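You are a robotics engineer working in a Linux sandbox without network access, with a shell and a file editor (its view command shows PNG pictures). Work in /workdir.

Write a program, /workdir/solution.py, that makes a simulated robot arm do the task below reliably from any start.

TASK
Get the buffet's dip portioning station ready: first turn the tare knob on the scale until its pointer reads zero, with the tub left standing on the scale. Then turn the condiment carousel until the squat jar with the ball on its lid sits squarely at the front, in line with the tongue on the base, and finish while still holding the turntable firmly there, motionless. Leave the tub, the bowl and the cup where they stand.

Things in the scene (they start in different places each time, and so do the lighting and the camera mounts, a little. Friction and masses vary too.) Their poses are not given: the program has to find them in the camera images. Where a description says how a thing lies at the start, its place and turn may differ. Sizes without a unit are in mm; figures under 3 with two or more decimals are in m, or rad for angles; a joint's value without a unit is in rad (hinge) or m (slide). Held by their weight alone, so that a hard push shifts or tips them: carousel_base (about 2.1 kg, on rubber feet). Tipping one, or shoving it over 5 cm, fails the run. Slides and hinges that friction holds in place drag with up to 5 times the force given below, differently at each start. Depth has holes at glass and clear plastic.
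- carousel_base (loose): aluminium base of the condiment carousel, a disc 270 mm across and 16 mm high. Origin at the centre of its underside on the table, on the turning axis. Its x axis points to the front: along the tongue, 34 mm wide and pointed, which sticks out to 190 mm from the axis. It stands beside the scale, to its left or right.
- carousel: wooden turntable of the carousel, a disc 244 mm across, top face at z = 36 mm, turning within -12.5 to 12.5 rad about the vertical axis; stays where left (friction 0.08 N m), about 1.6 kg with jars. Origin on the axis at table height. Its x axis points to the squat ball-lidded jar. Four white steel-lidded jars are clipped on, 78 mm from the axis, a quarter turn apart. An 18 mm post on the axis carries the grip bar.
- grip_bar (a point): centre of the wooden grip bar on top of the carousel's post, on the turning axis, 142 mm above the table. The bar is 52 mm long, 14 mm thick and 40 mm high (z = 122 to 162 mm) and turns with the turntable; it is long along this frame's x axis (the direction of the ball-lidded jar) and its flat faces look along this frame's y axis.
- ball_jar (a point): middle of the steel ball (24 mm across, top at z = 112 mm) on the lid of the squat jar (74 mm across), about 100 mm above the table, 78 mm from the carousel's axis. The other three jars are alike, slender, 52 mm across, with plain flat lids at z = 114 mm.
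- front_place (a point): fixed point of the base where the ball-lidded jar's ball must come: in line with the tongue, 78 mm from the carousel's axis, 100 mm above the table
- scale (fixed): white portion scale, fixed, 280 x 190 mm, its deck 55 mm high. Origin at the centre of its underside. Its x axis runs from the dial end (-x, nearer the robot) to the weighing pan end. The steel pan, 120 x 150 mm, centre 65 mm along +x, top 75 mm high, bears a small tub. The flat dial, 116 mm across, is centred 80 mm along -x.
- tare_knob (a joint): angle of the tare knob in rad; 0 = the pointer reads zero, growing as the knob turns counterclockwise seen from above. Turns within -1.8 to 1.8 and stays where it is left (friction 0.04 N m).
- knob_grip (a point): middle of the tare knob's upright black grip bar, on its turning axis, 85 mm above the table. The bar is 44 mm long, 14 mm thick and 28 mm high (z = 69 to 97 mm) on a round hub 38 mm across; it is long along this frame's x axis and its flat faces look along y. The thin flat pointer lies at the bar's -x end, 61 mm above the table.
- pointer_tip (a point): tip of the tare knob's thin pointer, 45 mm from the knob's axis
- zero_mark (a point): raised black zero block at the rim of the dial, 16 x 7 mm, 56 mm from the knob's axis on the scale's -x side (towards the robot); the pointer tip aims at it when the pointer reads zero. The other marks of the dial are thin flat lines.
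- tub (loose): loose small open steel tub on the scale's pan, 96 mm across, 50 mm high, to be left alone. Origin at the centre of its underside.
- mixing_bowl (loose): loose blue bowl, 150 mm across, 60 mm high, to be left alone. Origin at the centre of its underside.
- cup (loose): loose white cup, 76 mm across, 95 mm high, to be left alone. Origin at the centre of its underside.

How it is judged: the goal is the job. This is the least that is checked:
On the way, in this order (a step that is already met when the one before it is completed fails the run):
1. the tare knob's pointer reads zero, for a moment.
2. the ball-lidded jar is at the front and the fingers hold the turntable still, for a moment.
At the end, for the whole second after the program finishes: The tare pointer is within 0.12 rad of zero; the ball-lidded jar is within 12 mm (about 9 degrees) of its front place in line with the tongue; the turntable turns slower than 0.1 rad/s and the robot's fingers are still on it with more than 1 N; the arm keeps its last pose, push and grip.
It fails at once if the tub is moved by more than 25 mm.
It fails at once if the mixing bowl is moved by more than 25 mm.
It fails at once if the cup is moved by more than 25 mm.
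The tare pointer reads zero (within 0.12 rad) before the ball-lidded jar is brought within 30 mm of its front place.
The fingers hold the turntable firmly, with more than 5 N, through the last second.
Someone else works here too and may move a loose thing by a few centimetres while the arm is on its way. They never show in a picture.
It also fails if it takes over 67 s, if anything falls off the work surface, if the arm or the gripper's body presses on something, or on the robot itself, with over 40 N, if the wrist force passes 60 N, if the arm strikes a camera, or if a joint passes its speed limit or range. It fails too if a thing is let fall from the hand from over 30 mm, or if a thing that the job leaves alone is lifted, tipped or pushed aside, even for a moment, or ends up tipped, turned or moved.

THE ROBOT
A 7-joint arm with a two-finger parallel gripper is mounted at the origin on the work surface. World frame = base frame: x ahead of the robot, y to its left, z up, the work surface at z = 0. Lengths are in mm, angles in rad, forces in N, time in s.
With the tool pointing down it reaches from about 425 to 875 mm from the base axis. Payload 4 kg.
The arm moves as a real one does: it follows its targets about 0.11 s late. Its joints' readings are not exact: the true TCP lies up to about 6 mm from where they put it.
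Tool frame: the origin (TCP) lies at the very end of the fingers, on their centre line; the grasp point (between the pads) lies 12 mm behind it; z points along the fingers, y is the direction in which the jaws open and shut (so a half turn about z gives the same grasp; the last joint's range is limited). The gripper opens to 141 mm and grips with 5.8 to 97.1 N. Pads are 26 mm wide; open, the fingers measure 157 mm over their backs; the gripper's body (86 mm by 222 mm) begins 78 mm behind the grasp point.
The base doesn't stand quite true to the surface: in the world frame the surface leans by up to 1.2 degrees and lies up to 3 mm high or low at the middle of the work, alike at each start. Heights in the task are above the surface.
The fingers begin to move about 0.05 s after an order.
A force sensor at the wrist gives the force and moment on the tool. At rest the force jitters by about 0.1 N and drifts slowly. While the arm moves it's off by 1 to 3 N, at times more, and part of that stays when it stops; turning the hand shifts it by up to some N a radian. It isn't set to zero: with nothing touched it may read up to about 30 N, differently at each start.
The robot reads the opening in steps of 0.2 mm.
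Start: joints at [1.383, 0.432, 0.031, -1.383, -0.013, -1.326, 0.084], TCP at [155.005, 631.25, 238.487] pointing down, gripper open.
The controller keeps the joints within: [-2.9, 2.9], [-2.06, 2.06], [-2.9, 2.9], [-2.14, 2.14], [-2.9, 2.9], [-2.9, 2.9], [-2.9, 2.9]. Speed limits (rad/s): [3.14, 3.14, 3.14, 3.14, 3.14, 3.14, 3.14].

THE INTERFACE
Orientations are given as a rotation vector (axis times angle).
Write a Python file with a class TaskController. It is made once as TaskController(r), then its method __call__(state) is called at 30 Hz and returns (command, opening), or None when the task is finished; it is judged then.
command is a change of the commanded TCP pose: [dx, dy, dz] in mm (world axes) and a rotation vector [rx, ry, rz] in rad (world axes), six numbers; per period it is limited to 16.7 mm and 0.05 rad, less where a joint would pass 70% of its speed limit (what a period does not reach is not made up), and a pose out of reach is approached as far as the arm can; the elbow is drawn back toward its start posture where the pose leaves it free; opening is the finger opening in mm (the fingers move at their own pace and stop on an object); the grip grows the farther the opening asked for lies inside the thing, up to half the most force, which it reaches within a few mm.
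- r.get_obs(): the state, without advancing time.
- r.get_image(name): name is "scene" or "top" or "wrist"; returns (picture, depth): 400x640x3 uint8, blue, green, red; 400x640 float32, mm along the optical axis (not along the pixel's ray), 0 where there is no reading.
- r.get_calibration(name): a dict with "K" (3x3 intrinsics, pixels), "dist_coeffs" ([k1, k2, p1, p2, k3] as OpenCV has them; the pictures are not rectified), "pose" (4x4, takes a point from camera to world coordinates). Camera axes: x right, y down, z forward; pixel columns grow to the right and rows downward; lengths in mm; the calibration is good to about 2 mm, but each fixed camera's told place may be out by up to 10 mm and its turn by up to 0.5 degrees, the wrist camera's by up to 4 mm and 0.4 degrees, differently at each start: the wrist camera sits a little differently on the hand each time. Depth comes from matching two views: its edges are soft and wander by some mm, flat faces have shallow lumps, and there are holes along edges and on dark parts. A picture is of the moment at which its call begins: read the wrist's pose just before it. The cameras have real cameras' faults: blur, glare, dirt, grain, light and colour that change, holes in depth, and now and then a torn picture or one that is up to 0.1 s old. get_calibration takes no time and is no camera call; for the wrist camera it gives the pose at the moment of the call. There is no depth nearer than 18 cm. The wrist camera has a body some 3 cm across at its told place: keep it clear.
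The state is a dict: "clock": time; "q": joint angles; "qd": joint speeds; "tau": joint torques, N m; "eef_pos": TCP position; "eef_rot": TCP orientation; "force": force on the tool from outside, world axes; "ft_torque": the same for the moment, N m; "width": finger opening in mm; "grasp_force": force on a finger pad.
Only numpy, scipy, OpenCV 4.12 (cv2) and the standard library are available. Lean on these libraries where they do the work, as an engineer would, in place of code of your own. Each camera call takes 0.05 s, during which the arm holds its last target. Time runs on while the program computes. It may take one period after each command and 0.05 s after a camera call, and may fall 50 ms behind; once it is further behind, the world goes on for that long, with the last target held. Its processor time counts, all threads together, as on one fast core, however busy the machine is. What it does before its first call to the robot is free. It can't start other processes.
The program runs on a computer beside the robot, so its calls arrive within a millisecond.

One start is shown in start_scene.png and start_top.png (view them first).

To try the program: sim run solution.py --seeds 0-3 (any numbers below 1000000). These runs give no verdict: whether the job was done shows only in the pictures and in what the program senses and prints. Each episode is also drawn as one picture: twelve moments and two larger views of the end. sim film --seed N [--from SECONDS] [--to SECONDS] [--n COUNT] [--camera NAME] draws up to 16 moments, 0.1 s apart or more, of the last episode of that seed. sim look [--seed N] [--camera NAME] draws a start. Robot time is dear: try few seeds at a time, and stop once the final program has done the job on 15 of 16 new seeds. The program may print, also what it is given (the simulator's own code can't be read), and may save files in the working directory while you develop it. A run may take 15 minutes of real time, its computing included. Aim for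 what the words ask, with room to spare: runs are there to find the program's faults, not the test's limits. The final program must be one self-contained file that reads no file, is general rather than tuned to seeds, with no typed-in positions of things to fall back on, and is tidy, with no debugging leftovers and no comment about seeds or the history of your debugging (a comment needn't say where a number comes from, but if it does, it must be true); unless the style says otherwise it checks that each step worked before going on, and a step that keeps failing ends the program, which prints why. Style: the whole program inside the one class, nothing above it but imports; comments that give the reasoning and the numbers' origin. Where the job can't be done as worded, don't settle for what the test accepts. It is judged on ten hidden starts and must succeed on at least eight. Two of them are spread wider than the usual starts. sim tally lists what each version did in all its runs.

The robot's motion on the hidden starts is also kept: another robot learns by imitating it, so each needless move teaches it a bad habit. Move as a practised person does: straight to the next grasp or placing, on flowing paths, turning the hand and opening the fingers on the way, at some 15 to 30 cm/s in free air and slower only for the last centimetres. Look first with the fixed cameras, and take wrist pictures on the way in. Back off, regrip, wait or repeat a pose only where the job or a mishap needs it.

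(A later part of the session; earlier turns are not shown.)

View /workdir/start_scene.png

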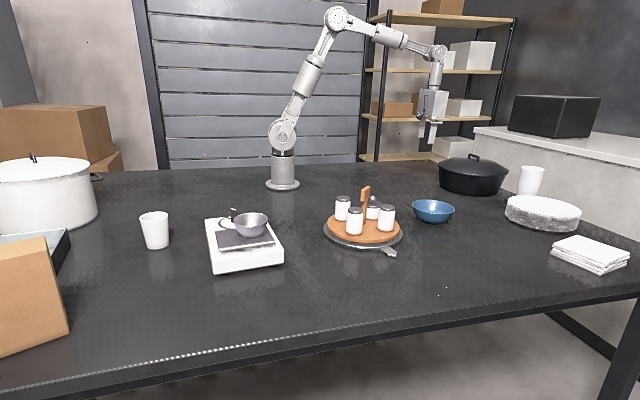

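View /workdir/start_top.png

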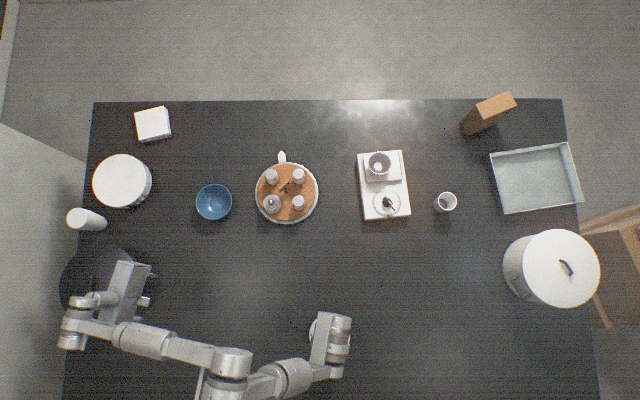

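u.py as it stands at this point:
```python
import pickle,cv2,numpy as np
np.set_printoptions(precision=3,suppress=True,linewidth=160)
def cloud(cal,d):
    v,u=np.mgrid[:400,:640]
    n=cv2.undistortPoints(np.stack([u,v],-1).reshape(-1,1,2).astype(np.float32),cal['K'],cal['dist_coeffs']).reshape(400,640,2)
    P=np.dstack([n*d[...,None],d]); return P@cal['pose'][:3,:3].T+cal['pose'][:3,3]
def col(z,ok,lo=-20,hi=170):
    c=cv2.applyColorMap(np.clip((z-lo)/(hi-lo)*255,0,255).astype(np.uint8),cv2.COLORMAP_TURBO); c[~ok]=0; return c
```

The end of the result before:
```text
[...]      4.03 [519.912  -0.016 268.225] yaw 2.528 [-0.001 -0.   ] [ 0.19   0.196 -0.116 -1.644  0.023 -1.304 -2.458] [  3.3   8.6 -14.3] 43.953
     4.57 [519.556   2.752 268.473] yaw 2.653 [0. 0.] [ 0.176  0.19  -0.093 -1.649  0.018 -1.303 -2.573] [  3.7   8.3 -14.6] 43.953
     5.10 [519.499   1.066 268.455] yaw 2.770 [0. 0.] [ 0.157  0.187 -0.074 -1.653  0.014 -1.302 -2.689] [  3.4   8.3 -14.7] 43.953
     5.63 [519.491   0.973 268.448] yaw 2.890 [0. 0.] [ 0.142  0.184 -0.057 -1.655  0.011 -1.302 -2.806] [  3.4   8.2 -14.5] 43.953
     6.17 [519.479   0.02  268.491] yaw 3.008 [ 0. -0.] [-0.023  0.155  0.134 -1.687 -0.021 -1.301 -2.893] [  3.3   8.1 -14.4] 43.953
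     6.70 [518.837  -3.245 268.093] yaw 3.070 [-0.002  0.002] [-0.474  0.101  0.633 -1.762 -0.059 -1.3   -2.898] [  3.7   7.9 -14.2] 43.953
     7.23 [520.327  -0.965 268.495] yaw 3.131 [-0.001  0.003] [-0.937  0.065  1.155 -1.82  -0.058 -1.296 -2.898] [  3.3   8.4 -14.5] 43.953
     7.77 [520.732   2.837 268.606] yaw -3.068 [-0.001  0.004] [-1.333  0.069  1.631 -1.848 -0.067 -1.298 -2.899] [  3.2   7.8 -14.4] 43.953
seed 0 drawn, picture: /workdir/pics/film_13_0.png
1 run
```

```bash
cd /workdir; cat > solution.py <<'E'
import cv2
import numpy as np
from scipy import ndimage
from scipy.optimize import least_squares
from scipy.spatial.transform import Rotation


class TaskController:
    """Zeroes the scale's tare knob, then turns the carousel's ball jar to the front and holds it.

    Both are the same deed: pinch an upright bar from above and turn the hand about its axis.
    The top camera finds the things; the wrist camera corrects the aim on the way in.
    All planning is in the table frame (z = height above the leaning surface), in mm, rad and s.
    A thing's pose is (x, y, heading); the hand's is (x, y, z, yaw, lean about x, lean about y).
    """

    class Failure(Exception):
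        """A step did not work."""

    # Shapes from the task's sizes, lowest part first. A row is: x, y, half length or radius,
    # half width (0 for a round part), bottom, top.
    SCALE = ((0, 0, 140, 95, 0, 55),  # body
             (65, 0, 60, 75, 55, 75))  # pan
    CAROUSEL = ((0, 0, 135, 0, 0, 16),  # base
                (0, 0, 122, 0, 0, 36),  # turntable
                (78, 0, 37, 0, 0, 88),  # squat jar
                (78, 0, 10, 0, 88, 110),  # its ball, as a slightly smaller cylinder
                (-78, 0, 26, 0, 0, 114),  # slender jars
                (0, 78, 26, 0, 0, 114),
                (0, -78, 26, 0, 0, 114),
                (0, 0, 26, 7, 122, 162))  # grip bar
    KNOB_X = -80.0  # the knob's axis in the scale's frame
    BAR = 14.0  # thickness of both grip bars

    # Fingertip heights. Hovering clears each bar (tops at 97 and 162) by some 30 mm; gripping
    # stays 8 mm above the knob's hub (69) and 18 mm above the jars' lids (114).
    KNOB_HOVER, KNOB_GRIP = 130.0, 77.0
    CAROUSEL_HOVER, CAROUSEL_GRIP = 190.0, 132.0
    TRAVEL_HEIGHT = 215.0  # 50 mm over the carousel's bar, the tallest thing on the way
    OPEN = 50.0  # 18 mm to spare on each side of a bar, yet well clear of the tub
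    SHUT = 4.0  # 10 mm inside a bar, which gives the full grip

    PERIOD = 1 / 30
    SPEED = 270.0  # cruising speed in free air
    TURN_SPEED = 1.25  # under the 1.5 rad/s that the commands allow
    RAMP = 0.5  # time to reach cruising speed
    MIN_REACH = 450.0  # paths keep outside the arm's inner limit of 425
    WRIST_RANGE = 2.8  # last joint's 2.9 less a margin: at its limit the elbow swings about
    TRIES = 3

    def __init__(self, r):
        self.r = r
        self.rays = {}
        self.to_table = np.eye(4)
        self.mount_error = np.zeros(3)
        self.strokes = []
        self.time = 0.0
        self.script = self.run()

    def __call__(self, state):
        self.state = state
        try:
            next(self.script)
        except StopIteration:
            return None
        except self.Failure as why:
            print("Stopped:", why)
            return None
        return self.command(), self.opening

    # ------------------------------------------------------------------ the job

    def run(self):
        self.survey()
        yield from self.attempt("zeroing the knob", self.zero_knob)
        yield from self.attempt("turning the carousel", self.turn_carousel)

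    def attempt(self, name, step):
        """Runs a step; after a mishap lets go, rises clear and tries it again."""
        for _ in range(self.TRIES):
            try:
                return (yield from step())
            except self.Failure as why:
                print(f"Mishap in {name}: {why}")
                self.halt()
                yield from self.release()
                yield from self.wait(self.stroke(z=self.TRAVEL_HEIGHT))
        raise self.Failure(f"{name} failed {self.TRIES} times")

    def survey(self):
        """Finds the table, the scale, the knob and the carousel before the arm moves."""
        self.calibrate_wrist()
        self.level()
        for _ in range(self.TRIES):
            top, scene = self.look("top"), self.look("scene")
            heights = self.height_map(top["points"])
            # The dial end is the one nearer the robot, so half of the headings will do.
            self.scale, scale_fit = self.fit(
                self.SCALE, top, self.search(self.SCALE, heights, range(-90, 91, 15)))
            self.carousel, carousel_fit = self.fit(
                self.CAROUSEL, top, self.search(self.CAROUSEL, heights, range(0, 360, 15)))
            self.rim = []
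            self.note_rim(top, self.carousel)
            self.measure_carousel(scene)
            if scale_fit and carousel_fit:
                self.knob_angle = self.read_knob(top, self.scale)
                break
        else:
            raise self.Failure("the scale and the carousel were not both found")
        self.start_motion()

    def zero_knob(self):
        def measure():
            view = self.look("wrist", self.scale)
            pose, good = self.fit(self.SCALE, view, self.scale)
            if good:
                self.scale, self.knob_angle = pose, self.read_knob(view, pose)
                return view["floor"]

        def bar():
            return self.place(self.scale, self.KNOB_X, 0), self.scale[2] + self.knob_angle, -self.knob_angle

        goal = yield from self.approach(measure, bar, self.KNOB_HOVER, self.KNOB_GRIP)
        yield from self.pinch()
        yield from self.turn(goal)
        yield from self.release()

        # The pointer hides behind the hand, so it is read as the hand rises.
        self.stroke(z=self.TRAVEL_HEIGHT)
        while self.hand()[2] < self.KNOB_GRIP + 25:
            yield
        for _ in range(self.TRIES):
            if measure() is not None and abs(self.knob_angle) < 0.07:  # 0.12 is allowed
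                return
            yield
        raise self.Failure(f"the pointer reads {self.knob_angle:.2f} rad")

    def turn_carousel(self):
        def measure():
            view = self.look("wrist", self.carousel)
            if self.measure_carousel(view):
                return view["floor"]

        def bar():
            return self.carousel[:2], self.carousel[2], self.tongue_angle()

        goal = yield from self.approach(measure, bar, self.CAROUSEL_HOVER, self.CAROUSEL_GRIP)
        yield from self.pinch()
        for _ in range(self.TRIES):
            before = self.hand()[3]
            yield from self.turn(goal)
            self.carousel[2] += self.hand()[3] - before
            # The scene camera faces the tongue; the wrist camera sees it only with some grips.
            self.rim = []
            measure()
            self.measure_carousel(self.look("scene"))
            error = self.tongue_angle()
            if abs(error) < 0.05:  # 4 mm at the jar, a third of what is allowed
                return self.check_grip()
            goal = self.goal()[3] + error
        raise self.Failure(f"the jar stays {error:.2f} rad from the front")

    # ------------------------------------------------------------------ gripping and turning a bar

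    def approach(self, measure, bar, hover, depth):
        """Brings the open fingers down round a bar; returns the yaw at which its turn will end.

        bar() gives the bar's place, its heading and the turn it needs; measure() renews these
        from a wrist picture and gives the table's height there, or None if the picture is bad.
        """
        self.opening = self.OPEN
        place, heading, turn = bar()
        yaw, goal = self.choose_grip(place, heading, turn, self.goal()[3])
        # Set off sideways once the fingers, still rising from the last bar, will clear the tub.
        while self.hand()[2] < 115:
            yield
        arrival = self.travel(place, yaw)
        drop = abs(self.goal()[2] - hover)
        sinking = max(self.duration(drop, 170), 0.8)
        yield from self.wait(arrival + 0.25 - sinking)
        self.stroke(sinking, z=hover)
        yield from self.wait(arrival - 0.55)

        # A picture may be late or torn, and the thing may have been moved meanwhile: the fingers
        # pass the bar's top only when two pictures in a row agree and the hand is over the bar.
        last = None
        for _ in range(12):
            floor = measure()
            pause = 0.25
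            if floor is not None:
                place, heading, turn = bar()
                yaw, goal = self.choose_grip(place, heading, turn, self.goal()[3], goal)
                shift = np.linalg.norm(place - self.goal()[:2])
                settled = self.stroke(max(0.45, self.duration(shift, 120, 0.25)), xy=place, yaw=yaw)
                if last is not None and shift < 2.5 and np.linalg.norm(place - self.hand()[:2]) < 7:
                    break
                last = floor
            yield from self.wait(self.time + pause)
        else:
            raise self.Failure("the wrist camera gives no steady view of the bar")

        # A late picture taken while sinking puts the table too low, so the higher reading counts.
        end = self.stroke(0.85, z=max(floor, last) + depth)
        rest = self.force()
        while self.time < end - 0.1:
            yield
            if self.force()[2] - rest[2] > 10:  # well over the 3 N that motion shows
                raise self.Failure("the fingers landed on something")
        return goal

    def choose_grip(self, place, heading, turn, yaw_now, keep=None):
        """The yaws at which to grip a bar and to end its turn, with the least turning in all.

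        A bar can be gripped at every half turn, and the carousel may go either way round.
        With the ball jar facing the robot, no choice quite fits the last joint's range. The hand
        then starts up to 0.35 rad ahead of the bar, and the closing jaws turn it that far.
        """
        middle = np.arctan2(place[1], place[0]) + self.wrist_offset
        low, high = middle - self.WRIST_RANGE, middle + self.WRIST_RANGE
        choices = []
        for start in heading + np.pi * np.arange(-6, 7):
            for end in start + turn + 2 * np.pi * np.arange(-1, 2):
                yaw = np.clip(start, low, high)
                if keep is not None:
                    cost = abs(end - keep) + abs(yaw - yaw_now)
                elif low <= end <= high and abs(end - start) < max(abs(turn) + 0.01, 2 * np.pi - abs(turn) if abs(turn) > 2 else 0) + 0.01:
                    cost = abs(yaw - yaw_now) + abs(end - yaw) + 12 * abs(yaw - start)
                else:
                    continue
                choices.append((cost, yaw, end))
        return min(choices)[1:]

    def pinch(self):
        """Closes the jaws gently, so that they centre the hand and square the bar up."""
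        self.rest_force = self.force()
        while self.opening > self.SHUT:
            self.opening = max(self.SHUT, self.opening - (4.5 if self.opening > 28 else 2.0))
            self.comply()
            yield
        end = self.time + 0.5
        while self.time < end and not (self.state["grasp_force"] > 20 and self.state["width"] < self.BAR + 1):
            self.comply()
            yield
        self.check_grip(slack=10)

    def check_grip(self, slack=2):
        width, force = self.state["width"], self.state["grasp_force"]
        if force < 10 or not self.BAR - 3 < width < self.BAR + slack:
            raise self.Failure(f"the bar is not held flat: {width:.1f} mm, {force:.0f} N")

    def turn(self, yaw):
        end = self.stroke(self.duration(abs(yaw - self.goal()[3]), self.TURN_SPEED, 0.4), yaw=yaw)
        while self.time < end + 0.15:  # the arm follows 0.11 s late
            self.comply()
            yield
        self.check_grip(slack=10)

    def comply(self):
        """Gives way to the bar, whose axis is never exactly the hand's."""
        push = self.force() - self.rest_force
        size = np.linalg.norm(push)
        if size > 35:
            raise self.Failure(f"the bar pushes back with {size:.0f} N")
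        if size > 3:  # less than this may be the sensor's own error
            self.origin[:3] += push * (1 - 3 / size) * 0.6 * self.PERIOD

    def release(self):
        self.opening = self.OPEN
        end = self.time + 0.5
        while self.state["width"] < self.BAR + 6 and self.time < end:
            yield

    # ------------------------------------------------------------------ motion
    # The planned pose is a sum of smooth strokes. They may overlap, which rounds off corners
    # and lets a correction join a move that is under way.

    def start_motion(self):
        turn = self.to_table[:3, :3] @ Rotation.from_rotvec(self.state["eef_rot"]).as_matrix()
        pose = self.hand()
        lean = Rotation.from_matrix(turn) * self.attitude(pose).inv()
        pose[4:] = lean.as_rotvec()[:2]
        self.origin, self.sent = pose, pose.copy()
        self.clock = self.r.get_obs()["clock"]
        self.opening = self.state["width"]
        # With the tool down, last joint = bearing of the hand - yaw + this offset.
        self.wrist_offset = self.state["q"][6] + pose[3] - np.arctan2(pose[1], pose[0])

    @staticmethod
    def attitude(pose):
        return Rotation.from_rotvec([pose[4], pose[5], 0]) * Rotation.from_euler("xz", [np.pi, pose[3]])

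    def hand(self):
        """The hand's pose by the joints' readings, its yaw counted on from the start's."""
        position = self.to_table[:3, :3] @ self.state["eef_pos"] + self.to_table[:3, 3]
        x_axis = self.to_table[:3, :3] @ Rotation.from_rotvec(self.state["eef_rot"]).apply([1, 0, 0])
        yaw = np.arctan2(x_axis[1], x_axis[0])
        expected = np.arctan2(position[1], position[0]) - self.state["q"][6]
        return np.r_[position, expected + self.wrap(yaw - expected), 0, 0]

    def force(self):
        return self.to_table[:3, :3] @ self.state["force"]

    def goal(self):
        return self.origin + sum(stroke[0] for stroke in self.strokes)

    def duration(self, distance, speed, ramp=RAMP):
        """Time for a stroke that cruises at this speed; a short one never gets that fast."""
        cruise = distance / speed
        return cruise + ramp if cruise > ramp else max(2 * np.sqrt(cruise * ramp), 0.2)

    def stroke(self, duration=None, xy=None, z=None, yaw=None, bow=(0, 0), ramp=RAMP):
        """Starts a stroke to the given coordinates; returns the time at which it ends."""
        start = self.goal()
        end = np.r_[start[:4], 0, 0]
        for part, value in ((slice(0, 2), xy), (2, z), (3, yaw)):
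            if value is not None:
                end[part] = value
        duration = duration or self.duration(np.linalg.norm((end - start)[:3]), self.SPEED, 0.4)
        self.strokes.append((end - start, np.r_[bow, 0, 0, 0, 0], self.time, duration, min(ramp, duration / 2)))
        return self.time + duration

    def travel(self, place, yaw):
        """A level stroke, bowed outward only as far as the arm's inner reach demands."""
        start = self.goal()
        share = np.linspace(0.1, 0.9, 17)[:, None]
        line = start[:2] + share * (place - start[:2])
        outward = line[8] / np.linalg.norm(line[8])
        for size in range(0, 400, 10):
            path = line + 4 * share * (1 - share) * size * outward
            if np.linalg.norm(path, axis=1).min() >= min(self.MIN_REACH, np.hypot(*place), np.hypot(*start[:2])):
                break
        length = np.linalg.norm(np.diff(np.vstack([start[:2], path, place]), axis=0), axis=1).sum()
        duration = max(self.duration(length, self.SPEED), self.duration(abs(yaw - start[3]), self.TURN_SPEED))
        return self.stroke(duration, xy=place, yaw=yaw, bow=size * outward)

    def planned(self):
        pose = self.origin.copy()
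        for change, bow, start, duration, ramp in self.strokes:
            t = np.clip(self.time - start, 0, duration)
            # The speed rises and falls as a raised cosine and is constant in between.
            rise, fall = min(t, ramp), max(t - duration + ramp, 0)
            share = (t - (rise + fall) / 2
                     + ramp / (2 * np.pi) * (np.sin(np.pi * fall / ramp) - np.sin(np.pi * rise / ramp)))
            share /= duration - ramp
            pose += change * share + 4 * share * (1 - share) * bow
        return pose

    def halt(self):
        self.origin, self.strokes = self.hand(), []

    def wait(self, until):
        while self.time < until:
            yield

    def command(self):
        # Time lost on a picture is made up, by at most half a period a step, to keep the pace even.
        now = self.r.get_obs()["clock"] + self.PERIOD
        step = np.clip(now - self.clock, self.PERIOD, 1.5 * self.PERIOD)
        self.clock = max(self.clock + step, now - 2 * self.PERIOD)
        self.time += step
        change = self.planned() - self.sent
        # Stay within the limits of a command, since what is cut off would be lost.
        change /= max(1, np.linalg.norm(change[:3]) / 16, np.linalg.norm(change[3:]) / 0.049)
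        turn = self.attitude(self.sent + change) * self.attitude(self.sent).inv()
        self.sent = self.sent + change
        to_world = self.to_table[:3, :3].T
        return np.r_[to_world @ change[:3], to_world @ turn.as_rotvec()]

    # ------------------------------------------------------------------ seeing

    @staticmethod
    def wrap(angle):
        return (angle + np.pi) % (2 * np.pi) - np.pi

    @staticmethod
    def place(pose, x, y):
        """A thing's own (x, y) in the table frame."""
        c, s = np.cos(pose[2]), np.sin(pose[2])
        return np.stack([pose[0] + c * x - s * y, pose[1] + s * x + c * y], axis=-1)

    @staticmethod
    def local(pose, points):
        """Table-frame points as a thing's own (x, y)."""
        c, s = np.cos(pose[2]), np.sin(pose[2])
        x, y = points[..., 0] - pose[0], points[..., 1] - pose[1]
        return c * x + s * y, c * y - s * x

    def capture(self, name):
        """A picture, its calibration, and its depth readings as points in the camera's frame."""
        calibration = self.r.get_calibration(name)
        picture, depth = self.r.get_image(name)
        if name not in self.rays:
            pixels = np.dstack(np.meshgrid(np.arange(640.0), np.arange(400.0))).reshape(-1, 1, 2)
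            flat = cv2.undistortPoints(pixels, calibration["K"], calibration["dist_coeffs"])
            self.rays[name] = np.c_[flat[:, 0], np.ones(len(flat))].astype(np.float32)
        seen = np.flatnonzero(depth)
        return picture, calibration, self.rays[name][seen] * depth.ravel()[seen, None]

    def calibrate_wrist(self):
        """Measures the wrist camera's mounting error on the open fingers, whose place is known."""
        tool = Rotation.from_rotvec(self.state["eef_rot"])
        for _ in range(self.TRIES):
            _, calibration, points = self.capture("wrist")
            pose = calibration["pose"]
            points = points[points[:, 2] < 240]  # the fingertips are 210 mm from the camera
            points = tool.inv().apply(points @ pose[:3, :3].T + pose[:3, 3] - self.state["eef_pos"])
            points = points[(np.abs(points[:, 0]) < 25) & (points[:, 2] < 10)]
            pads = [points[np.abs(points[:, 1] - side * self.state["width"] / 2) < 15] for side in (-1, 1)]
            if min(map(len, pads)) > 150:  # a whole pad gives about 300 readings
                front = np.mean([np.percentile(pad[:, 0], 97) for pad in pads])
                middle = np.mean([np.median(pad[:, 1]) for pad in pads])
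                self.mount_error = np.array([front - 12, middle, 0])
                return

    def level(self):
        """Sets the table frame from the surface as the two fixed cameras see it."""
        planes = [self.look(name)["plane"] for name in ("top", "scene")]
        a, b, c = np.mean(planes, axis=0)
        self.to_table[:3, :3] = Rotation.from_rotvec([-b, a, 0]).as_matrix()
        self.to_table[2, 3] = -c

    def look(self, name, near=None):
        """A view: the picture, its camera, and its points with heights over the table it shows."""
        if name == "wrist":
            self.state = self.r.get_obs()
        picture, calibration, points = self.capture(name)
        pose = calibration["pose"].copy()
        if name == "wrist":
            pose[:3, 3] -= Rotation.from_rotvec(self.state["eef_rot"]).apply(self.mount_error)
            points = points[::2]
        pose = self.to_table @ pose
        points = points @ pose[:3, :3].T + pose[:3, 3]
        x, y, z = points.T
        if name == "wrist":
            # Whatever is as high as the fingertips is left out, the fingers with it.
            keep = (np.hypot(x - near[0], y - near[1]) < 350) & (z < self.hand()[2] - 4)
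        else:
            keep = (x > 150) & (np.hypot(x, y) < 1100) & (z < 200)
        points = points[keep & (z > -45)]

        low = points[points[:, 2] < 30]
        low = low[::len(low) // 3000 + 1]
        if len(low) < 200:
            raise self.Failure(f"the {name} camera does not see the table")
        terms = np.c_[low[:, :2], np.ones(len(low))]
        plane = np.array([0, 0, np.median(low[:, 2])])
        for tolerance in (20, 12, 8, 6):
            flat = np.abs(terms @ plane - low[:, 2]) < tolerance
            plane = np.linalg.lstsq(terms[flat], low[flat, 2], rcond=None)[0]
        points[:, 2] -= points[:, :2] @ plane[:2] + plane[2]
        return {"picture": picture, "calibration": calibration, "pose": pose, "points": points, "plane": plane,
                "floor": None if near is None else plane @ [near[0], near[1], 1],
                "noise": 4.0 if name == "top" else 2.0}  # scatter of depth readings, rounded up

    CELL, CORNER, GRID = 8.0, np.array([150.0, -850.0]), (115, 213)  # covers the reach ahead of the robot

    def height_map(self, points):
        index = np.rint((points[:, :2] - self.CORNER) / self.CELL).astype(int)
        inside = ((index >= 0) & (index < self.GRID)).all(axis=1)
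        cell = np.ravel_multi_index(index[inside].T, self.GRID)
        count = np.bincount(cell, minlength=np.prod(self.GRID)).reshape(self.GRID)
        total = np.bincount(cell, points[inside, 2], np.prod(self.GRID)).reshape(self.GRID)
        nearest = tuple(ndimage.distance_transform_edt(count == 0, return_distances=False, return_indices=True))
        return (total[nearest] / count[nearest]).astype(np.float32)

    @staticmethod
    def outside(part, x, y):
        """Signed distance from a part's outline."""
        px, py, length, width = part[:4]
        if width:
            return np.maximum(np.abs(x - px) - length, np.abs(y - py) - width)
        return np.hypot(x - px, y - py) - length

    def search(self, shape, heights, degrees):
        """The pose at which a shape, with 20 mm of bare table round it, best matches the height map."""
        half = 23  # cells; holds the scale's half diagonal of 170 mm
        grid = np.stack(np.mgrid[-half:half + 1, -half:half + 1], axis=-1) * self.CELL
        matches = []
        for heading in np.radians(degrees):
            x, y = self.local((0, 0, heading), grid)
            template = np.zeros(x.shape, np.float32)
            for part in shape:
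                template[self.outside(part, x, y) < 0] = part[5]
            mask = (self.outside(shape[0], x, y) < 20).astype(np.float32)
            error, _, (column, row), _ = cv2.minMaxLoc(cv2.matchTemplate(heights, template, cv2.TM_SQDIFF, mask=mask))
            matches.append((error / mask.sum(), *(self.CORNER + self.CELL * np.add((row, column), half)), heading))
        return np.array(min(matches)[1:])

    def distance(self, pose, shape, points):
        """Signed distance of points from a shape's surface."""
        x, y = self.local(pose, points)
        nearest = np.inf
        for part in shape:
            side = self.outside(part, x, y)
            up = np.maximum(points[:, 2] - part[5], part[4] - points[:, 2] if part[4] > 100 else -np.inf)
            nearest = np.minimum(nearest, np.hypot(np.maximum(side, 0), np.maximum(up, 0))
                                 + np.minimum(np.maximum(side, up), 0))
        return nearest

    def fit(self, shape, view, pose):
        """Fits a shape to a view's points; returns the pose and whether it explains them."""
        raised = view["points"][view["points"][:, 2] > 22]
        # The first, loose pass catches a thing that is some centimetres from where it was.
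        for reach, softness, count in ((45, 10, 400), (10, view["noise"], 1500)):
            points = raised[self.outside(shape[0], *self.local(pose, raised)) < reach]
            if len(points) < 300:
                return pose, False
            points = points[::len(points) // count + 1]
            result = least_squares(self.distance, pose, args=(shape, points), loss="cauchy", f_scale=softness,
                                   x_scale=(1, 1, 0.01), ftol=1e-4, max_nfev=15)
            pose = result.x
        return pose, np.mean(np.abs(result.fun) < 2 * view["noise"]) > 0.65

    def read_knob(self, view, scale):
        """The knob's angle: the one that lays its black bar and pointer on the darkest pixels."""
        bar = [(x, y, 97) for x in range(-20, 21, 2) for y in (-5, 0, 5)]
        pointer = [(x, 0, 61) for x in range(-43, -22)]
        model = np.array(bar + pointer, float)
        angles = np.arange(-1.85, 1.85, 0.01)
        axis = self.place(scale, self.KNOB_X, 0)
        xy = self.place((*axis, scale[2] + angles[:, None]), model[:, 0], model[:, 1])
        points = np.dstack([xy, np.broadcast_to(model[:, 2] + view["plane"] @ [*axis, 1], xy.shape[:2])])
        to_camera = np.linalg.inv(view["pose"])
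        pixels = cv2.projectPoints(points.reshape(-1, 3), cv2.Rodrigues(to_camera[:3, :3])[0], to_camera[:3, 3],
                                   view["calibration"]["K"], view["calibration"]["dist_coeffs"])[0]
        grey = cv2.cvtColor(view["picture"], cv2.COLOR_BGR2GRAY).astype(np.float32)
        shade = cv2.remap(grey, pixels.reshape(xy.shape).astype(np.float32), None, cv2.INTER_LINEAR)
        score = shade[:, :len(bar)].mean(axis=1) + shade[:, len(bar):].mean(axis=1)
        return angles[np.argmin(ndimage.gaussian_filter1d(score, 3, mode="nearest"))]

    def measure_carousel(self, view):
        pose, good = self.fit(self.CAROUSEL, view, self.carousel)
        if good:
            self.note_rim(view, pose)
            if view["floor"] is not None:
                self.carousel = pose
        return good

    def note_rim(self, view, pose):
        """Keeps the bearing from the ball jar and the height of each point in the ring round the base."""
        x, y = self.local(pose, view["points"])
        ring = np.abs(np.hypot(x, y) - 157) < 15  # between the base's edge and the tongue's point
        self.rim.append(np.c_[np.arctan2(y[ring], x[ring]), view["points"][ring, 2]])

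    def tongue_angle(self):
        """The angle from the ball jar to the tongue, which depth shows about 11 mm high."""
        bearing, height = np.vstack(self.rim + [np.zeros((0, 2))]).T
        vote = np.clip(1 - np.abs(height - 11) / 5.5, -1, 1)  # +1 on the tongue, -1 on the table
        bins = np.rint(np.degrees(bearing) * 2).astype(int) % 720  # half degrees
        votes = np.bincount(bins, vote, 720) / (np.bincount(bins, minlength=720) + 1)
        # The tongue's 34 mm span 12.5 degrees of the ring.
        score = ndimage.gaussian_filter1d(ndimage.uniform_filter1d(votes, 25, mode="wrap"), 3, mode="wrap")
        if score.max() < 0.15:
            raise self.Failure("the carousel's tongue is not seen")
        return self.wrap(np.radians(np.argmax(score) / 2))
E
cat > devtail.py <<'E'

import pickle as _pk, hashlib as _h, time as _t
np.set_printoptions(precision=3,suppress=True,linewidth=170)
_Base=TaskController
class _Rec:
    def __init__(s,r): s.r=r; s.shots=[]
    def get_obs(s): return s.r.get_obs()
    def get_calibration(s,n): s.cal=s.r.get_calibration(n); return s.cal
    def get_image(s,n):
        st=s.r.get_obs(); o=s.r.get_image(n); s.shots.append((n,st,s.cal,o)); return o
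class TaskController(_Base):
    def __init__(s,r): super().__init__(_Rec(r)); s.log=[]; s.views=[]
    def say(s,*a): print('%.2f'%s.r.get_obs()['clock'],*a)
    def __call__(s,st):
        out=super().__call__(st)
        if hasattr(s,'sent'): s.log.append((st,s.sent.copy(),s.hand(),s.opening))
        if out is None:
            h=_h.md5(s.r.shots[1][3][0].tobytes()).hexdigest()[:6]
            _pk.dump(dict(shots=s.r.shots,log=s.log,to_table=s.to_table,mount=s.mount_error,views=s.views),open('/workdir/d/r_%s.pkl'%h,'wb'))
            s.say('END',h,'w %.1f grip %.0f'%(st['width'],st['grasp_force']),'mount',s.mount_error,'maxq7 %.2f'%max(abs(l[0]['q'][6]) for l in s.log))
        return out
    def fit(s,shape,view,pose):
        p,g=super().fit(shape,view,pose); s.views.append((len(s.r.shots)-1,shape is s.SCALE,view['noise'],p.copy(),g))
        s.say('fit','S' if shape is s.SCALE else 'C',s.r.shots[-1][0],p,g,view['floor'] and round(view['floor'],1),s.hand()[:4].round(2)); return p,g
    def read_knob(s,*a):
        k=super().read_knob(*a); s.say('  knob',k); return k
    def tongue_angle(s):
        k=super().tongue_angle(); s.say('  tongue %.3f'%k); return k
    def pinch(s):
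        s.say('pinch',s.hand()[:4],'goal',s.goal()[:4]); yield from super().pinch()
        s.say('pinched',s.hand()[:4],s.state['width'],round(s.state['grasp_force']),s.force()-s.rest_force)
    def turn(s,y):
        m=0;g=s.goal()
        for _ in super().turn(y):
            m=max(m,np.linalg.norm(s.force()-s.rest_force)); yield
        s.say('turned to %.3f'%y,s.hand()[:4],'w',s.state['width'],'maxF %.1f'%m,'gave',(s.goal()-g)[:3],s.force()-s.rest_force)
E
cat > go.sh <<'E'
cat solution.py devtail.py > dev.py; sim run dev.py --seeds $1
E
sh go.sh 0-1
```

```text
seed 0: ran (22.6 s)
  peaks (forces smoothed over 0.04 s; joint_speed as a share of its limit): {'wrist_N': 13.83, 'joint_speed': 0.45}
  printed:
    0.25 fit S scene [702.701 -35.582   0.681] True None [157.21 636.12 222.58   1.33]
    0.25 fit C scene [511.108 257.684   4.042] True None [157.21 636.12 222.58   1.33]
    0.25 fit C scene [500.884 258.431   4.043] True None [157.21 636.12 222.58   1.33]
    0.25   knob 0.510000000000002
    3.50 fit S wrist [695.377 -30.517   0.706] True -5.2 [584.08  -4.63 223.04   1.21]
    3.50   knob 0.9500000000000024
    3.75 fit S wrist [695.732 -31.39    0.703] True -4.8 [617.04 -53.07 199.22   1.29]
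    3.75   knob 0.9100000000000024
    4.00 fit S wrist [696.354 -31.631   0.701] True -4.7 [633.03 -77.74 168.29   1.57]
    4.00   knob 0.4600000000000022
    4.73 pinch [635.452 -83.28   77.467   1.161] goal [635.198 -83.205  72.274   1.161]
    5.30 pinched [633.548 -84.19   70.477   1.167] 14.007 48 [-0.862  0.101  0.148]
    6.23 turned to 0.701 [632.413 -83.325  70.463   0.702] w 14.007 maxF 14.3 gave [-0.079 -0.12  -2.138] [-2.926  1.656 -2.838]
    6.85 fit S wrist [693.214 -27.7     0.698] True -4.5 [634.77 -84.57 103.4    0.7 ]
    6.85   knob 0.19000000000000172
    6.93 fit S wrist [694.201 -29.133   0.695] True -4.5 [635.83 -84.9  124.64   0.7 ]
    6.93   knob 0.16000000000000147
    7.02 fit S wrist [694.975 -30.892   0.689] False -4.5 [636.02 -84.96 139.91   0.7 ]
    Mishap in zeroing the knob: the pointer reads 0.16 rad
    7.63 fit S wrist [693.979 -30.634   0.711] True -4.3 [636.14 -85.96 211.95   0.7 ]
    7.63   knob 0.010000000000001563
    7.88 fit S wrist [692.896 -28.958   0.698] True -4.3 [635.99 -85.51 214.01   0.7 ]
    7.88   knob 0.13000000000000167
    8.17 fit S wrist [693.014 -29.22    0.704] True -4.4 [633.62 -83.05 187.98   0.75]
    8.17   knob 0.14000000000000168
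    8.90 pinch [631.813 -81.95   76.399   0.844] goal [632.027 -80.995  72.673   0.844]
    9.47 pinched [633.165 -82.995  72.674   0.842] 14.007 48 [ 2.262 -0.702  2.743]
    10.07 turned to 0.704 [633.074 -82.679  72.672   0.716] w 13.846 maxF 10.8 gave [ 1.004 -0.259 -0.131] [ 5.884 -1.436 -0.903]
    10.68 fit S wrist [693.714 -28.206   0.697] True -4.4 [631.16 -81.99 103.91   0.7 ]
    10.68   knob 0.18000000000000194
    10.77 fit S wrist [694.867 -30.535   0.677] True -4.4 [632.25 -82.33 125.07   0.71]
    10.77   knob 0.1700000000000017
    10.85 fit S wrist [693.581 -28.203   0.695] False -4.4 [632.23 -82.28 140.27   0.7 ]
    Mishap in zeroing the knob: the pointer reads 0.17 rad
    11.47 fit S wrist [695.667 -31.742   0.701] True -4.3 [632.03 -83.24 211.32   0.71]
    11.47   knob 0.010000000000001563
    11.72 fit S wrist [692.958 -28.99    0.693] True -4.3 [631.64 -83.25 213.81   0.7 ]
    11.72   knob 0.13000000000000167
    11.97 fit S wrist [693.257 -29.473   0.693] True -4.3 [635.91 -83.9  192.99   0.73]
    11.97   knob 0.13000000000000167
    12.67 pinch [631.591 -82.334  78.589   0.825] goal [631.708 -80.576  72.742   0.823]
    13.23 pinched [633.177 -83.01   73.355   0.819] 14.007 48 [ 1.704 -0.933  1.223]
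    13.80 turned to 0.693 [633.073 -82.711  73.289   0.701] w 13.846 maxF 7.0 gave [ 0.586 -0.164  0.568] [ 5.377 -1.666  3.195]
    14.42 fit S wrist [696.816 -31.55    0.709] True -4.4 [630.14 -80.3  104.26   0.69]
    14.42   knob -0.009999999999998455
    14.42   tongue 2.313
    15.77 fit C wrist [498.435 259.35    4.054] True -5.7 [545.04 164.06 215.7    0.85]
    15.77   tongue 2.313
    16.02 fit C wrist [498.866 258.998   4.059] True -5.7 [522.7  212.87 214.85   0.88]
    16.02   tongue 2.304
    16.27 fit C wrist [499.383 258.912   4.057] True -5.8 [500.57 253.46 204.23   0.91]
    16.27   tongue 2.304
    16.97 pinch [499.299 257.247 131.751   0.916] goal [499.383 258.912 126.338   0.915]
    17.53 pinched [498.543 257.301 125.962   0.914] 13.846 49 [1.65  0.509 1.414]
    19.93 turned to 3.219 [503.604 259.948 126.145   3.221] w 13.846 maxF 7.6 gave [1.707 1.146 0.074] [ 5.499  2.518 -3.844]
    19.98 fit C wrist [501.875 259.148   6.368] True -5.8 [503.6  259.95 126.14   3.22]
    20.03 fit C scene [498.915 256.166   6.342] True None [503.6  259.95 126.14   3.22]
    Mishap in turning the carousel: the carousel's tongue is not seen
    Mishap in turning the carousel: the carousel's tongue is not seen
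    Mishap in turning the carousel: the carousel's tongue is not seen
    Stopped: turning the carousel failed 3 times
    21.30 END 41e518 w 50.1 grip 0 mount [-2.322  1.172  0.   ] maxq7 2.64
seed 1: ran (14.28 s, 0.05 s of it while the program computed)
  peaks (forces smoothed over 0.04 s; joint_speed as a share of its limit): {'wrist_N': 14.09, 'joint_speed': 0.41}
  printed:
    0.25 fit S scene [576.366 161.405  -0.138] True None [157.87 636.63 235.81   1.33]
    0.25 fit C scene [ 543.939 -280.516    3.414] True None [157.87 636.63 235.81   1.33]
    0.25 fit C scene [ 551.337 -299.894    3.411] True None [157.87 636.63 235.81   1.33]
    0.25   knob 0.6700000000000021
    2.38 fit S wrist [580.986 146.521  -0.124] True 5.7 [433.24 257.03 233.45   0.68]
    2.38   knob 0.6700000000000021
    2.67 fit S wrist [579.795 146.409  -0.124] True 5.8 [478.12 196.92 199.78   0.59]
    2.67   knob 0.720000000000002
    2.92 fit S wrist [578.806 146.519  -0.118] True 5.8 [499.97 158.24 159.3    0.56]
    2.92   knob 0.720000000000002
    3.62 pinch [498.806 155.028  86.875   0.604] goal [499.361 155.926  82.782   0.602]
    4.18 pinched [497.949 156.278  81.585   0.601] 13.846 48 [-1.659  3.293  2.105]
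    5.32 turned to -0.118 [497.196 158.74   81.413  -0.109] w 13.846 maxF 13.7 gave [-0.417  1.916 -1.812] [-1.975  6.996  6.298]
    5.90 fit S wrist [580.154 147.155  -0.113] True 5.8 [495.96 154.39 107.52  -0.12]
    5.90   knob 0.010000000000001563
    5.90   tongue -3.063
    7.55 fit C wrist [ 551.354 -293.955    3.425] True 8.5 [ 531.97 -176.86  217.65    0.19]
    7.55   tongue -3.072
    7.80 fit C wrist [ 560.236 -314.728    3.444] True 7.4 [ 542.59 -241.6   216.47    0.25]
    7.80   tongue -3.072
    8.05 fit C wrist [ 550.681 -293.879    3.423] True 8.9 [ 551.4  -294.24  205.79    0.28]
    8.05   tongue -3.072
    8.33 fit C wrist [ 550.371 -293.703    3.423] True 8.9 [ 555.95 -313.09  193.01    0.29]
    8.33   tongue -3.072
    8.58 fit C wrist [ 550.547 -293.356    3.424] True 8.9 [ 552.11 -292.39  189.32    0.29]
    8.58   tongue -3.072
    9.28 pinch [ 550.15  -294.255  145.758    0.283] goal [ 550.547 -293.356  140.91     0.282]
    9.85 pinched [ 550.022 -293.91   139.551    0.281] 13.846 49 [-1.863  1.836  4.683]
    12.88 turned to -2.790 [ 554.984 -291.954  139.082   -2.783] w 13.846 maxF 11.5 gave [ 1.769  1.928 -1.9  ] [2.778 3.544 1.308]
    12.93 fit C wrist [ 554.19  -292.317    0.363] True 8.5 [ 554.98 -291.95  139.08   -2.78]
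    12.98 fit C scene [ 551.657 -299.368    0.345] True None [ 554.98 -291.95  139.08   -2.78]
    12.98   tongue 0.000
    12.98 END 612842 w 13.8 grip 49 mount [-2.187 -2.737  0.   ] maxq7 2.13
seed 0 drawn, picture: /workdir/pics/film_15_0.png
seed 1 drawn, picture: /workdir/pics/film_15_1.png
2 run
```

View /workdir/pics/film_15_0.png

```bash
cd /workdir; cat > w.py <<'E'
from u import *
import sys
o=pickle.load(open('d/r_%s.pkl'%sys.argv[1],'rb'))
W=[s for s in o['shots'] if s[0]=='wrist']
L=[]
for i in map(int,sys.argv[2:]):
    n,st,cal,(im,d)=W[i];cal=dict(cal);cal['pose']=o['to_table']@cal['pose']
    L.append(np.hstack([im[:270,120:520],col(cloud(cal,d)[...,2],d>0)[:270,120:520]]))
if len(L)%2:L.append(L[0]*0)
cv2.imwrite('S.png',cv2.resize(np.vstack([np.hstack(L[i:i+2]) for i in range(0,len(L),2)]),None,fx=1.25,fy=1.25,interpolation=cv2.INTER_CUBIC))
E
python3 w.py 41e518 1 2 3 4 5 7 17 19 20 20
```

View /workdir/S.png

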